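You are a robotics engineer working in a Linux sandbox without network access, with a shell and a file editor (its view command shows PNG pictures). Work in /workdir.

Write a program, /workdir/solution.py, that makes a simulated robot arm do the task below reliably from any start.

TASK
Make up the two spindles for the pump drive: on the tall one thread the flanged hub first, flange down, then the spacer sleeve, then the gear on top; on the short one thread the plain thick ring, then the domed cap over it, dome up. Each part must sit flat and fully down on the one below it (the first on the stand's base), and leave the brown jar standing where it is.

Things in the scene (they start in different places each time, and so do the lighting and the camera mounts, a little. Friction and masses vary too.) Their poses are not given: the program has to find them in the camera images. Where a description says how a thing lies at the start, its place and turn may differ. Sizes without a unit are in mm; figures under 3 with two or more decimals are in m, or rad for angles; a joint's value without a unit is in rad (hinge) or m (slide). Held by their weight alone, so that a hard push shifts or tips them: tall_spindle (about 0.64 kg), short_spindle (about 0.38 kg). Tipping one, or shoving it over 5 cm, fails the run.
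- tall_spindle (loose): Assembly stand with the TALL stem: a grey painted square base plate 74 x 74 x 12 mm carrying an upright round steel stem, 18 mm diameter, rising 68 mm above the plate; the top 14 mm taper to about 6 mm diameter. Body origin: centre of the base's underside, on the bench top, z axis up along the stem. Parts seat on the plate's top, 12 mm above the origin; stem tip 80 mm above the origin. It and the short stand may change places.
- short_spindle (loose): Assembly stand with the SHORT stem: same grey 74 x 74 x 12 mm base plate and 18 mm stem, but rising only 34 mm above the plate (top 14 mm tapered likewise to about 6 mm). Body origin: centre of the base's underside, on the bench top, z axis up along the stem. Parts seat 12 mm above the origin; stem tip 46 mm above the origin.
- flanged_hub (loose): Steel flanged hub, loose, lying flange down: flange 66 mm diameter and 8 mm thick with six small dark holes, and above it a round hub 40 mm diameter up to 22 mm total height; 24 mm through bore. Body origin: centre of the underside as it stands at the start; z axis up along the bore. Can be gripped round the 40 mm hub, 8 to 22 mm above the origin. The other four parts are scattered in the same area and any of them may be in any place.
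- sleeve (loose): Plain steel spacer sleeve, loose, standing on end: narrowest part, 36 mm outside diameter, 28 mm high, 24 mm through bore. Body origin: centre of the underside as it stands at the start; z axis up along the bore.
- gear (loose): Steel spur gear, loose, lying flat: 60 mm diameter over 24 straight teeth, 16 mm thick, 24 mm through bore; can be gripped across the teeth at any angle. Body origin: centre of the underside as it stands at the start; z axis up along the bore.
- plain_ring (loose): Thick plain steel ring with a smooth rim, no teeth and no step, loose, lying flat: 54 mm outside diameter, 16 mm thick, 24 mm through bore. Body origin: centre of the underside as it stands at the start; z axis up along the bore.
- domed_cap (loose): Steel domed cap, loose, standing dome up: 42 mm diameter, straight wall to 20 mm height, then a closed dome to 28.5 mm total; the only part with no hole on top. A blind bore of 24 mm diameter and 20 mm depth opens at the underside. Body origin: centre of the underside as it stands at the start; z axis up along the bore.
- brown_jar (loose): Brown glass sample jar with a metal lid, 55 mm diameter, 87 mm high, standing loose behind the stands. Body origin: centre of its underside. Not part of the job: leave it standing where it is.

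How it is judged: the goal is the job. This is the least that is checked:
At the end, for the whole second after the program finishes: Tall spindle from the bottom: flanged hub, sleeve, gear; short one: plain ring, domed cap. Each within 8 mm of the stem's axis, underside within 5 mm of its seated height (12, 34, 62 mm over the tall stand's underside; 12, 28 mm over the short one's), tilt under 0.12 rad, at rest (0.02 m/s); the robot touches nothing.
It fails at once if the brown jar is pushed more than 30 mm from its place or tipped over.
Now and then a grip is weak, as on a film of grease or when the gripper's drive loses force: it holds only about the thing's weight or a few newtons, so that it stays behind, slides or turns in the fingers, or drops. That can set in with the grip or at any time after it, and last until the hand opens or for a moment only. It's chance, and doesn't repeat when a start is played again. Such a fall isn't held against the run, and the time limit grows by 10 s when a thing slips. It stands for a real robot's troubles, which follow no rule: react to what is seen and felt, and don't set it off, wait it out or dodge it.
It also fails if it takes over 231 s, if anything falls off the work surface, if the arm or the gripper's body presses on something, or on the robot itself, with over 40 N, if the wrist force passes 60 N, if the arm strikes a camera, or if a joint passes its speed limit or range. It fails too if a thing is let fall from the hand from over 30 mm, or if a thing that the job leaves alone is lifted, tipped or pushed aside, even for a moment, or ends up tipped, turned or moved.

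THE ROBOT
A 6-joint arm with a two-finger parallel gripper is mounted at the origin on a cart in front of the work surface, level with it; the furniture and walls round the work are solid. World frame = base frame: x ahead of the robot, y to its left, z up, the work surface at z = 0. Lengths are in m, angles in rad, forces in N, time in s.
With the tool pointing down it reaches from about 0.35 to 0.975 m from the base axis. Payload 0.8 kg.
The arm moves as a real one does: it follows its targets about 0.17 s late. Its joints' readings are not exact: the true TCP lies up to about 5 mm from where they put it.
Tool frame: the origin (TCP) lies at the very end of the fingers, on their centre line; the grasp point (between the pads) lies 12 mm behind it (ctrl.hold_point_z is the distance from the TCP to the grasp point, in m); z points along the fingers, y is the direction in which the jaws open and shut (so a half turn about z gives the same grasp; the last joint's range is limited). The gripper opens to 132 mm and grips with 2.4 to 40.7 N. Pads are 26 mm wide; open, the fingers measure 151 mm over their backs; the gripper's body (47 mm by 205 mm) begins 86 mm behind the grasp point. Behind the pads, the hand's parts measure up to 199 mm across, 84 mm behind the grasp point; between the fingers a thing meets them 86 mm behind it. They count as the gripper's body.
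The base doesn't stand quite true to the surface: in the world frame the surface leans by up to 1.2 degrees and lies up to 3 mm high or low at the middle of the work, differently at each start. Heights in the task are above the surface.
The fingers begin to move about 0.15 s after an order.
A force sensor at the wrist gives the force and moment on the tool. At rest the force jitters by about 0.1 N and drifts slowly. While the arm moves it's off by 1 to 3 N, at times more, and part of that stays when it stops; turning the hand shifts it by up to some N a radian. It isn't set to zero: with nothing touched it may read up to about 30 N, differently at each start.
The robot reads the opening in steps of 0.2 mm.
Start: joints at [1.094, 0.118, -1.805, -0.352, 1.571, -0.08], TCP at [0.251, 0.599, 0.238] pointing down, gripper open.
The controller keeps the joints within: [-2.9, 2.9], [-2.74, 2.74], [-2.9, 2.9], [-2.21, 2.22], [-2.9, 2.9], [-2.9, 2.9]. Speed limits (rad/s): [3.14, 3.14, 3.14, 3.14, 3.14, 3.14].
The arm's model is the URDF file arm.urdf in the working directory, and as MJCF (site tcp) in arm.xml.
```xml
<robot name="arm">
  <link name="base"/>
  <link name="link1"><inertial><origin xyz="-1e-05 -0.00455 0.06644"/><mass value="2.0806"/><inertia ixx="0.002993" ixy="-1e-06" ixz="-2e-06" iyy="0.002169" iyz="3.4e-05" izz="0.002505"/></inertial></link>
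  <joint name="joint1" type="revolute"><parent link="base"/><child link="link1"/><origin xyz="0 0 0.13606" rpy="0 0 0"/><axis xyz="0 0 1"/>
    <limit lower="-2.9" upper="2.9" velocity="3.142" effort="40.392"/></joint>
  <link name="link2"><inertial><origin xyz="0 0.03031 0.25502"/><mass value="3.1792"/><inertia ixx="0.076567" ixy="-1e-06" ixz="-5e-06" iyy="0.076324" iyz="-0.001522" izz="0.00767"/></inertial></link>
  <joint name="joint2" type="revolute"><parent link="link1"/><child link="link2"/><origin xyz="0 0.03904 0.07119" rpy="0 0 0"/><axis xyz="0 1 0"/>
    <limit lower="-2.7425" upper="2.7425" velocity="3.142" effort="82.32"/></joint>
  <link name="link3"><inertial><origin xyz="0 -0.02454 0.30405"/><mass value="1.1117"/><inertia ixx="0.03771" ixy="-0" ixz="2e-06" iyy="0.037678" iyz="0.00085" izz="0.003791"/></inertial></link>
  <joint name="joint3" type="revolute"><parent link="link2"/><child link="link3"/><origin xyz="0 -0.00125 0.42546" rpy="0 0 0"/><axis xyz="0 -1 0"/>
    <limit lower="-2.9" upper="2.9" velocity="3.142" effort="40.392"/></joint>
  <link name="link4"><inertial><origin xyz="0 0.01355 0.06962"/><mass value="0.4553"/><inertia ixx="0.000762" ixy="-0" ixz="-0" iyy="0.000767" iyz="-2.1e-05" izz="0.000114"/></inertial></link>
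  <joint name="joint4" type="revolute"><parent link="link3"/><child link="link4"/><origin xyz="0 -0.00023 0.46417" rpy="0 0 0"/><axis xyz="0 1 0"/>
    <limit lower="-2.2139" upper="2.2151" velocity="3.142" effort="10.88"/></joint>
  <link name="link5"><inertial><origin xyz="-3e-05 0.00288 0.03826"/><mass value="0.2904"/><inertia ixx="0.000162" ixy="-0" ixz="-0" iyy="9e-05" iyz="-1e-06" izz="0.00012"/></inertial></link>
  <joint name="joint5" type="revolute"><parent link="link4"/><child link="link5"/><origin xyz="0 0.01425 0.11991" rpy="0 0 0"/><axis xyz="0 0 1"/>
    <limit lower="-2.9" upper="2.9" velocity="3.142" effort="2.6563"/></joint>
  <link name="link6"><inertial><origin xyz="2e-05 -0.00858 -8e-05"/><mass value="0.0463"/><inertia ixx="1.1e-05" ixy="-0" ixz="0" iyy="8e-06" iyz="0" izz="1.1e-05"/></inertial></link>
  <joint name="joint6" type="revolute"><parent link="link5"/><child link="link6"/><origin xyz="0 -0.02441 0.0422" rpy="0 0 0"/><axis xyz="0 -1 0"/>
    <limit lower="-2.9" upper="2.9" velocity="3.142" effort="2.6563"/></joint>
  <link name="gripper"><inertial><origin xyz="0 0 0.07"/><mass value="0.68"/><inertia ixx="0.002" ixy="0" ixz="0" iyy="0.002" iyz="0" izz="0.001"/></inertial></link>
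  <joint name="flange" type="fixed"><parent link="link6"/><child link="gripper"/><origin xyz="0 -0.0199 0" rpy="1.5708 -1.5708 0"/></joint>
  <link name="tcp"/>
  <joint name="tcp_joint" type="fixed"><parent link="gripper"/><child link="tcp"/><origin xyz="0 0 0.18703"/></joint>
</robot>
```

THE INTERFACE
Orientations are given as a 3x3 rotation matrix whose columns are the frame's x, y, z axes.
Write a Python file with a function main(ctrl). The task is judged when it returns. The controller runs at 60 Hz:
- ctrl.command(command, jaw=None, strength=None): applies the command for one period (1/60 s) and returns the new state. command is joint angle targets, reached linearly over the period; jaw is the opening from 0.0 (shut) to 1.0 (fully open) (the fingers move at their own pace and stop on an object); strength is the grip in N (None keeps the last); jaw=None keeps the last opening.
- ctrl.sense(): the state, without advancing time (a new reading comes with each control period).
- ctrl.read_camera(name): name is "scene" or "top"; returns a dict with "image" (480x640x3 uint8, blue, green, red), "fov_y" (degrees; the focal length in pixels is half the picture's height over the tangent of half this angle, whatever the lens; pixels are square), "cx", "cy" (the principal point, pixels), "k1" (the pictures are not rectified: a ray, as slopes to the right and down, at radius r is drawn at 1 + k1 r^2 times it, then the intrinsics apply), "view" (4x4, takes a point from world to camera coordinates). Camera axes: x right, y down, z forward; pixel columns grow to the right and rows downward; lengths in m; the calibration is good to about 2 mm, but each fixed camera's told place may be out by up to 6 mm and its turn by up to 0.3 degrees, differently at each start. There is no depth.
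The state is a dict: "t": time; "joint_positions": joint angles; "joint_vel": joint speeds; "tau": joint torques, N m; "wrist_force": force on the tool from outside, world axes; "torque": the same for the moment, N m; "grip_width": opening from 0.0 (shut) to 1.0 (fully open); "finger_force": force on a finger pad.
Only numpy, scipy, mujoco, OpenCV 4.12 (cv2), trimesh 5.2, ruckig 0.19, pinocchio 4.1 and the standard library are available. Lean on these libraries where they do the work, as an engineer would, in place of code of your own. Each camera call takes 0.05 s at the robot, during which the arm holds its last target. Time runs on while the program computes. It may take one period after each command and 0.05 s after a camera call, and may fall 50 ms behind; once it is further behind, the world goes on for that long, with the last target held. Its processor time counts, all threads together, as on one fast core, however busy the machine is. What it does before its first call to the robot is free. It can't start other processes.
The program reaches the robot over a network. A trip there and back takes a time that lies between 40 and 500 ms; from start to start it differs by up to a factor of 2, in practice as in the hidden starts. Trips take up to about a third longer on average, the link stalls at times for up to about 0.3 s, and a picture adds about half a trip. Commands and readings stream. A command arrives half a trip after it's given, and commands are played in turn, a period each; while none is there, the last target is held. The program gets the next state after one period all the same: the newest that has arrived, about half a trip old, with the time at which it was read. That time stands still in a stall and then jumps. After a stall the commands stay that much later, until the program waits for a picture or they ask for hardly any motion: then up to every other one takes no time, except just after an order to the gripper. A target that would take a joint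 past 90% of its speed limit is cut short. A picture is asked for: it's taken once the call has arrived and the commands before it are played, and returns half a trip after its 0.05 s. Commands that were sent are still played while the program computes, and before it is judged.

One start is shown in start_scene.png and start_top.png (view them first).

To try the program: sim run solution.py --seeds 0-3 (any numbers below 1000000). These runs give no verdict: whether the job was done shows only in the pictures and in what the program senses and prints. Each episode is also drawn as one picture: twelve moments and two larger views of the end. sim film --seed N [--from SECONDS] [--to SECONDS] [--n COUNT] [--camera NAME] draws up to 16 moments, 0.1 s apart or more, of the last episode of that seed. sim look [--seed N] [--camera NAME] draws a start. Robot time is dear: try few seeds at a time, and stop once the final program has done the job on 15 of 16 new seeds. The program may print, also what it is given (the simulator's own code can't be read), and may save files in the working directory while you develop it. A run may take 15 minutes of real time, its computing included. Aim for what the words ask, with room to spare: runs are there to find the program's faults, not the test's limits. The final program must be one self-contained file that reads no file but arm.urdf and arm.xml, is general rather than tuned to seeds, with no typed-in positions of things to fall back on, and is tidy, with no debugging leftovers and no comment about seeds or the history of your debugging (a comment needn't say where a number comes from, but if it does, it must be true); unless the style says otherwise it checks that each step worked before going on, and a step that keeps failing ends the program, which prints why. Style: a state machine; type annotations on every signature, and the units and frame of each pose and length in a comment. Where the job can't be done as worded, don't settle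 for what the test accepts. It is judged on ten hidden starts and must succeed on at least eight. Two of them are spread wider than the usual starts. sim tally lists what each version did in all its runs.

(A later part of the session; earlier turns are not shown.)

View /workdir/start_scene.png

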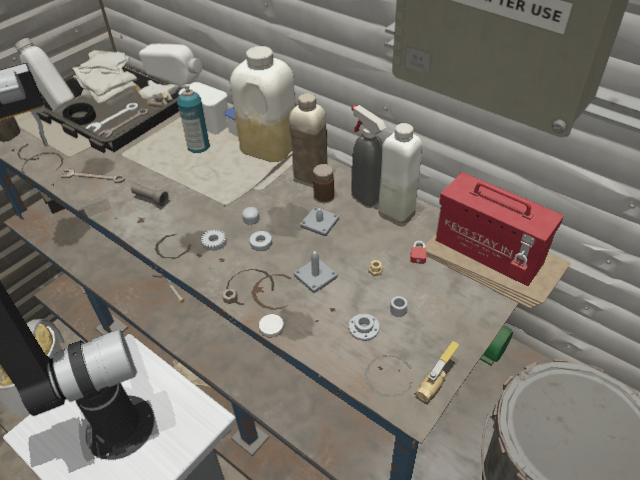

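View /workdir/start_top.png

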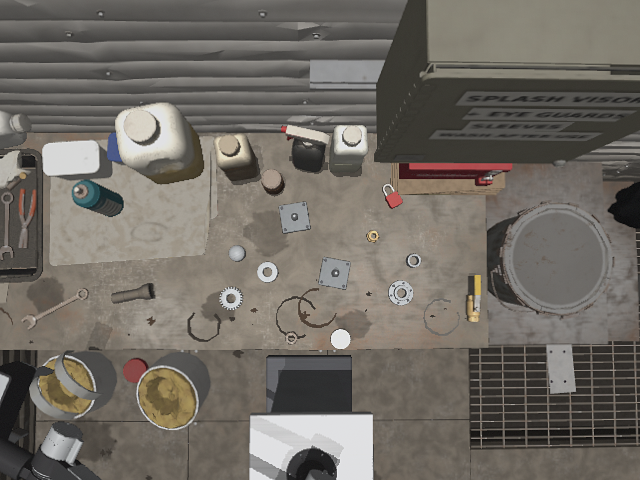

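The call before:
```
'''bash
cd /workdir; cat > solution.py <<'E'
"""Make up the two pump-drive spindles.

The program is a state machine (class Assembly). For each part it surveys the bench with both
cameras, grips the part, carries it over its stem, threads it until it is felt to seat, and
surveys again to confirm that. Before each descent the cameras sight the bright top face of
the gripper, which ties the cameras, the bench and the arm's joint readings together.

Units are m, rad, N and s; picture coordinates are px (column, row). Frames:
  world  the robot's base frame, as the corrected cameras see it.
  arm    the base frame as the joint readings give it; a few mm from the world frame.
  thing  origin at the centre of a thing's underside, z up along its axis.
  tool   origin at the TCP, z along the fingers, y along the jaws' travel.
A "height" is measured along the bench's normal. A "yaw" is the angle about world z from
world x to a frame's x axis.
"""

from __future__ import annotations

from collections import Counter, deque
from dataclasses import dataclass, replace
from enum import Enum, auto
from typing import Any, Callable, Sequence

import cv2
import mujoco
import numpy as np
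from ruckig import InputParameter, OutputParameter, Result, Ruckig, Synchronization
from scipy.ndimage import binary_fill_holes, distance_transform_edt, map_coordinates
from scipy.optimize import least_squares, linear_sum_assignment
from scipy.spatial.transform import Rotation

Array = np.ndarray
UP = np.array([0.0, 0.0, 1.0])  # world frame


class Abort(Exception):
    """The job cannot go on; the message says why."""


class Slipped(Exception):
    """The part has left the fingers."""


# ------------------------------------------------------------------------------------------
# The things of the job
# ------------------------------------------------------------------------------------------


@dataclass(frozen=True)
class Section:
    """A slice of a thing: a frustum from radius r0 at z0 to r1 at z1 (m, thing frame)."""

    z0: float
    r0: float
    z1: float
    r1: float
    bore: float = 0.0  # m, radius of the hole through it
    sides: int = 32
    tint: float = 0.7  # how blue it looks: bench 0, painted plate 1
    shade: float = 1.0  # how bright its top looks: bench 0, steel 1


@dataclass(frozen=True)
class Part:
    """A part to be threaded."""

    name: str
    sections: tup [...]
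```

```text
0 | 0.90 -0.7  61| 0.86 -0.0  18| 0.89  0.3  17| 0.94 -0.0  59| 0.95  0.6  15| 0.85 -0.6  37| 0.88  0.1  36 swap 0.069 1.76s
1 | 0.90  0.5  15| 0.80 -0.5  64| 0.83 -0.0  18| 0.94 -0.2  84| 0.85  0.8  38| 0.79 -0.1  45| 0.82 -0.7  82 swap 0.057 1.90s
2 | 0.89 -0.8  83| 0.83  0.0  45| 0.86 -0.3  40| 0.88  0.1  50| 0.85  0.7  33| 0.83  0.4  42| 0.88 -0.2  52 swap 0.064 2.04s
3 | 0.84 -0.0  73| 0.80 -0.9  28| 0.80 -0.2  36| 0.86 -0.1  23| 0.89  1.4  69| 0.81  0.2  81| 0.82 -0.0  44 swap 0.076 1.99s
4 | 0.91 -0.2  39| 0.81 -0.3  59| 0.84 -0.2  17| 0.89  0.2  16| 0.88  1.4  19| 0.87 -0.1  49| 0.86 -0.8  47 swap 0.048 1.89s
5 | 0.79 -0.4  17| 0.86 -0.3  51| 0.86 -0.1  17| 0.87 -0.2  27| 0.88  0.7  25| 0.79 -0.3  47| 0.83  0.2  46 swap 0.043 1.97s
6 | 0.89  0.2  18| 0.86 -0.6  23| 0.85  0.2  60| 0.92 -0.0  61| 0.90  1.1  28| 0.85 -0.2  39| 0.86 -0.5  77 swap 0.059 2.02s
7 | 0.86 -0.5  17| 0.84  0.0  45| 0.80 -0.4  49| 0.84 -0.2  42| 0.88  0.8  13| 0.86  0.2  56| 0.81  0.1  34 swap 0.043 1.95s
8 | 0.89 -0.0  17| 0.84 -0.9  41| 0.83  0.3  40| 0.89  0.3  52| 0.92  0.9  35| 0.75  0.1  63| 0.77 -0.3  51 swap 0.057 1.79s
9 | 0.92  0.1  94| 0.87 -0.1  17| 0.85  0.2  43| 0.89 -0.4  23| 0.87  0.4  72| 0.77 -0.2  46| 0.85  0.0  43 swap 0.058 1.83s
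10 | 0.90  0.3  52| 0.85 -0.2  36| 0.88 -0.4  36| 0.91 -0.3  26| 0.93  1.3  29| 0.87  0.2  42| 0.85 -0.4  53 swap 0.052 1.93s
11 | 0.90 -0.6  52| 0.89 -0.6  43| 0.87  0.3  53| 0.92  0.2  60| 0.92  1.1  43| 0.78  0.1  49| 0.84 -0.4  60 swap 0.030 1.91s
12 | 0.90  0.5  42| 0.85 -0.5  49| 0.87 -0.4  42| 0.92 -0.5  19| 0.89  0.7  50| 0.86  0.0  56| 0.86  0.2  36 swap 0.043 1.95s
13 | 0.89  0.1  85| 0.90 -1.0  98| 0.87  0.0  37| 0.92 -0.0  41| 0.93  0.6  17| 0.82 -0.1  65| 0.89 -0.1  68 swap 0.051 1.43s
14 | 0.90 -0.6  63| 0.88  0.1  44| 0.88 -0.4  30| 0.91 -0.3  58| 0.89  1.1  48| 0.84 -0.4  64| 0.76  1.2  25 swap 0.028 1.69s
15 | 0.94 -0.2  26| 0.85 -0.1  64| 0.88 -0.0  24| 0.90 -0.1  21| 0.94  1.2  20| 0.73 -0.4  31| 0.80 -0.1  23 swap 0.053 1.71s
16 | 0.91 -0.3  44| 0.90  0.1  13| 0.85  0.2  65| 0.93 -0.2  17| 0.93  1.1  16| 0.79  0.1  52| 0.86 -0.3  60 swap 0.066 1.66s
17 | 0.91 -0.2  42| 0.86 -0.6  42| 0.86  0.1  26| 0.91  0.0  16| 0.91  1.1  17| 0.86  0.0  41| 0.83 -0.1  32 swap 0.030 1.81s
18 | 0.87  0.2  15| 0.87 -0.7  15| 0.89 -0.6  20| 0.91 -0.0  52| 0.88  0.8  46| 0.81 -0.4  29| 0.72  0.7  27 swap 0.040 2.12s
19 | 0.86 -0.6  15| 0.88 -1.1  65| 0.83  0.2  54| 0.93 -0.0  17| 0.91  0.8  24| 0.85  0.3  66| 0.79 -0.2  44 swap 0.047 2.13s
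20 | 0.83 -0.2  31| 0.79 -0.4  64| 0.83 -0.3  42| 0.87 -0.1  18| 0.85  0.7  25| 0.76  0.8  82| 0.76 -0.1  41 swap 0.028 1.95s
21 | 0.84 -0.0  62| 0.83 -0.2  70| 0.88 -0.2  38| 0.91 -0.1  76| 0.86  0.8  53| 0.85  0.5  61| 0.79 -0.4  73 swap 0.033 2.07s
22 | 0.92 -0.4  46| 0.87 -0.0  30| 0.85  0.0  25| 0.93 -0.3  44| 0.91  1.2  29| 0.84  0.0  40| 0.87 -0.3  60 swap 0.056 1.90s
23 | 0.89  0.0  48| 0.89 -1.4  68| 0.87  0.1  19| 0.93  0.1  18| 0.90  0.8  50| 0.79  0.4  68| 0.85 -0.1  56 swap 0.041 2.13s
24 | 0.84 -0.5  66| 0.86 -0.1  48| 0.88 -0.3  17| 0.88 -0.4  37| 0.90  1.3 112| 0.78  0.1  36| 0.84  0.3  46 swap 0.063 2.06s
25 | 0.86 -0.1  48| 0.89 -0.6  80| 0.85 -0.2  43| 0.92  0.0  45| 0.91  1.3  37| 0.82 -0.1  48| 0.92 -0.2  53 swap 0.040 2.00s
26 | 0.92  0.3  59| 0.87 -0.2  14| 0.86 -0.2  17| 0.89 -0.3  18| 0.90  0.6  16| 0.77  0.4  30| 0.76 -0.6  55 swap 0.047 1.99s
27 | 0.92 -0.1  64| 0.86 -0.9  37| 0.79 -0.1  -5| 0.91  0.0  71| 0.93  0.8  81| 0.78  0.3  73| 0.84  0.1  38 swap 0.058 2.16s
28 | 0.93  0.0  84| 0.87 -0.6  24| 0.86 -0.3  46| 0.93  0.2  23| 0.90  0.9  39| 0.77  0.1  37| 0.82 -0.1  45 swap 0.058 2.13s
29 | 0.91  0.0  75| 0.89 -0.5  28| 0.88 -0.2  44| 0.93 -0.3  41| 0.93  0.7  35| 0.75  0.4  57| 0.79  0.1  77 swap 0.050 1.90s
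30 | 0.85 -0.1  34| 0.78 -0.6  29| 0.86 -0.2  48| 0.89  0.1  33| 0.87  0.4  60| 0.77  0.6  50| 0.83  0.2  54 swap 0.050 1.93s
31 | 0.84 -0.2  47| 0.84 -0.4  16| 0.86 -0.0  15| 0.92  0.2  17| 0.87 -0.0  49| 0.86  0.7  32| 0.79 -0.6  26 swap 0.042 2.03s
32 | 0.84  0.0  23| 0.86 -0.2  43| 0.83 -0.8  46| 0.89 -0.1  27| 0.90  1.2  49| 0.88 -0.1  75| 0.86  0.0  41 swap 0.043 2.04s
33 | 0.88  0.0  59| 0.87 -0.5  27| 0.77  0.2  18| 0.91  0.1  43| 0.90  1.5  37| 0.85 -0.7  67| 0.83 -0.7  62 swap 0.030 2.29s
34 | 0.92  0.0  53| 0.85 -0.1  80| 0.89  0.1  60| 0.92  0.1  44| 0.90  0.3  20| 0.83  0.1  54| 0.76 -0.5  79 swap 0.039 1.98s
35 | 0.86 -0.2  59| 0.81 -0.1  42| 0.85  0.1  60| 0.89 -0.4  18| 0.91  1.2  15| 0.83 -0.2  49| 0.84 -0.3  36 swap 0.037 1.90s
36 | 0.93 -0.1  47| 0.85  0.4  28| 0.86  0.4  50| 0.94 -0.1  65| 0.93  0.4  55| 0.83 -0.2  45| 0.85 -0.2  51 swap 0.059 1.94s
37 | 0.90 -0.2  72| 0.84 -0.5  56| 0.83 -0.4  33| 0.91  0.1  21| 0.89  0.9  15| 0.86  0.5  43| 0.81 -0.2  59 swap 0.042 1.94s
38 | 0.88 -0.6  30| 0.85 -0.4  70| 0.85 -0.0  23| 0.87  0.0  63| 0.88  0.7  36| 0.87  0.2  77| 0.84 -0.2  42 swap 0.073 2.10s
39 | 0.91 -0.7  34| 0.87 -0.2  32| 0.88  0.1  42| 0.92  0.0  31| 0.93  1.3  19| 0.77 -0.2  41| 0.88  0.1  58 swap 0.069 1.83s
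```

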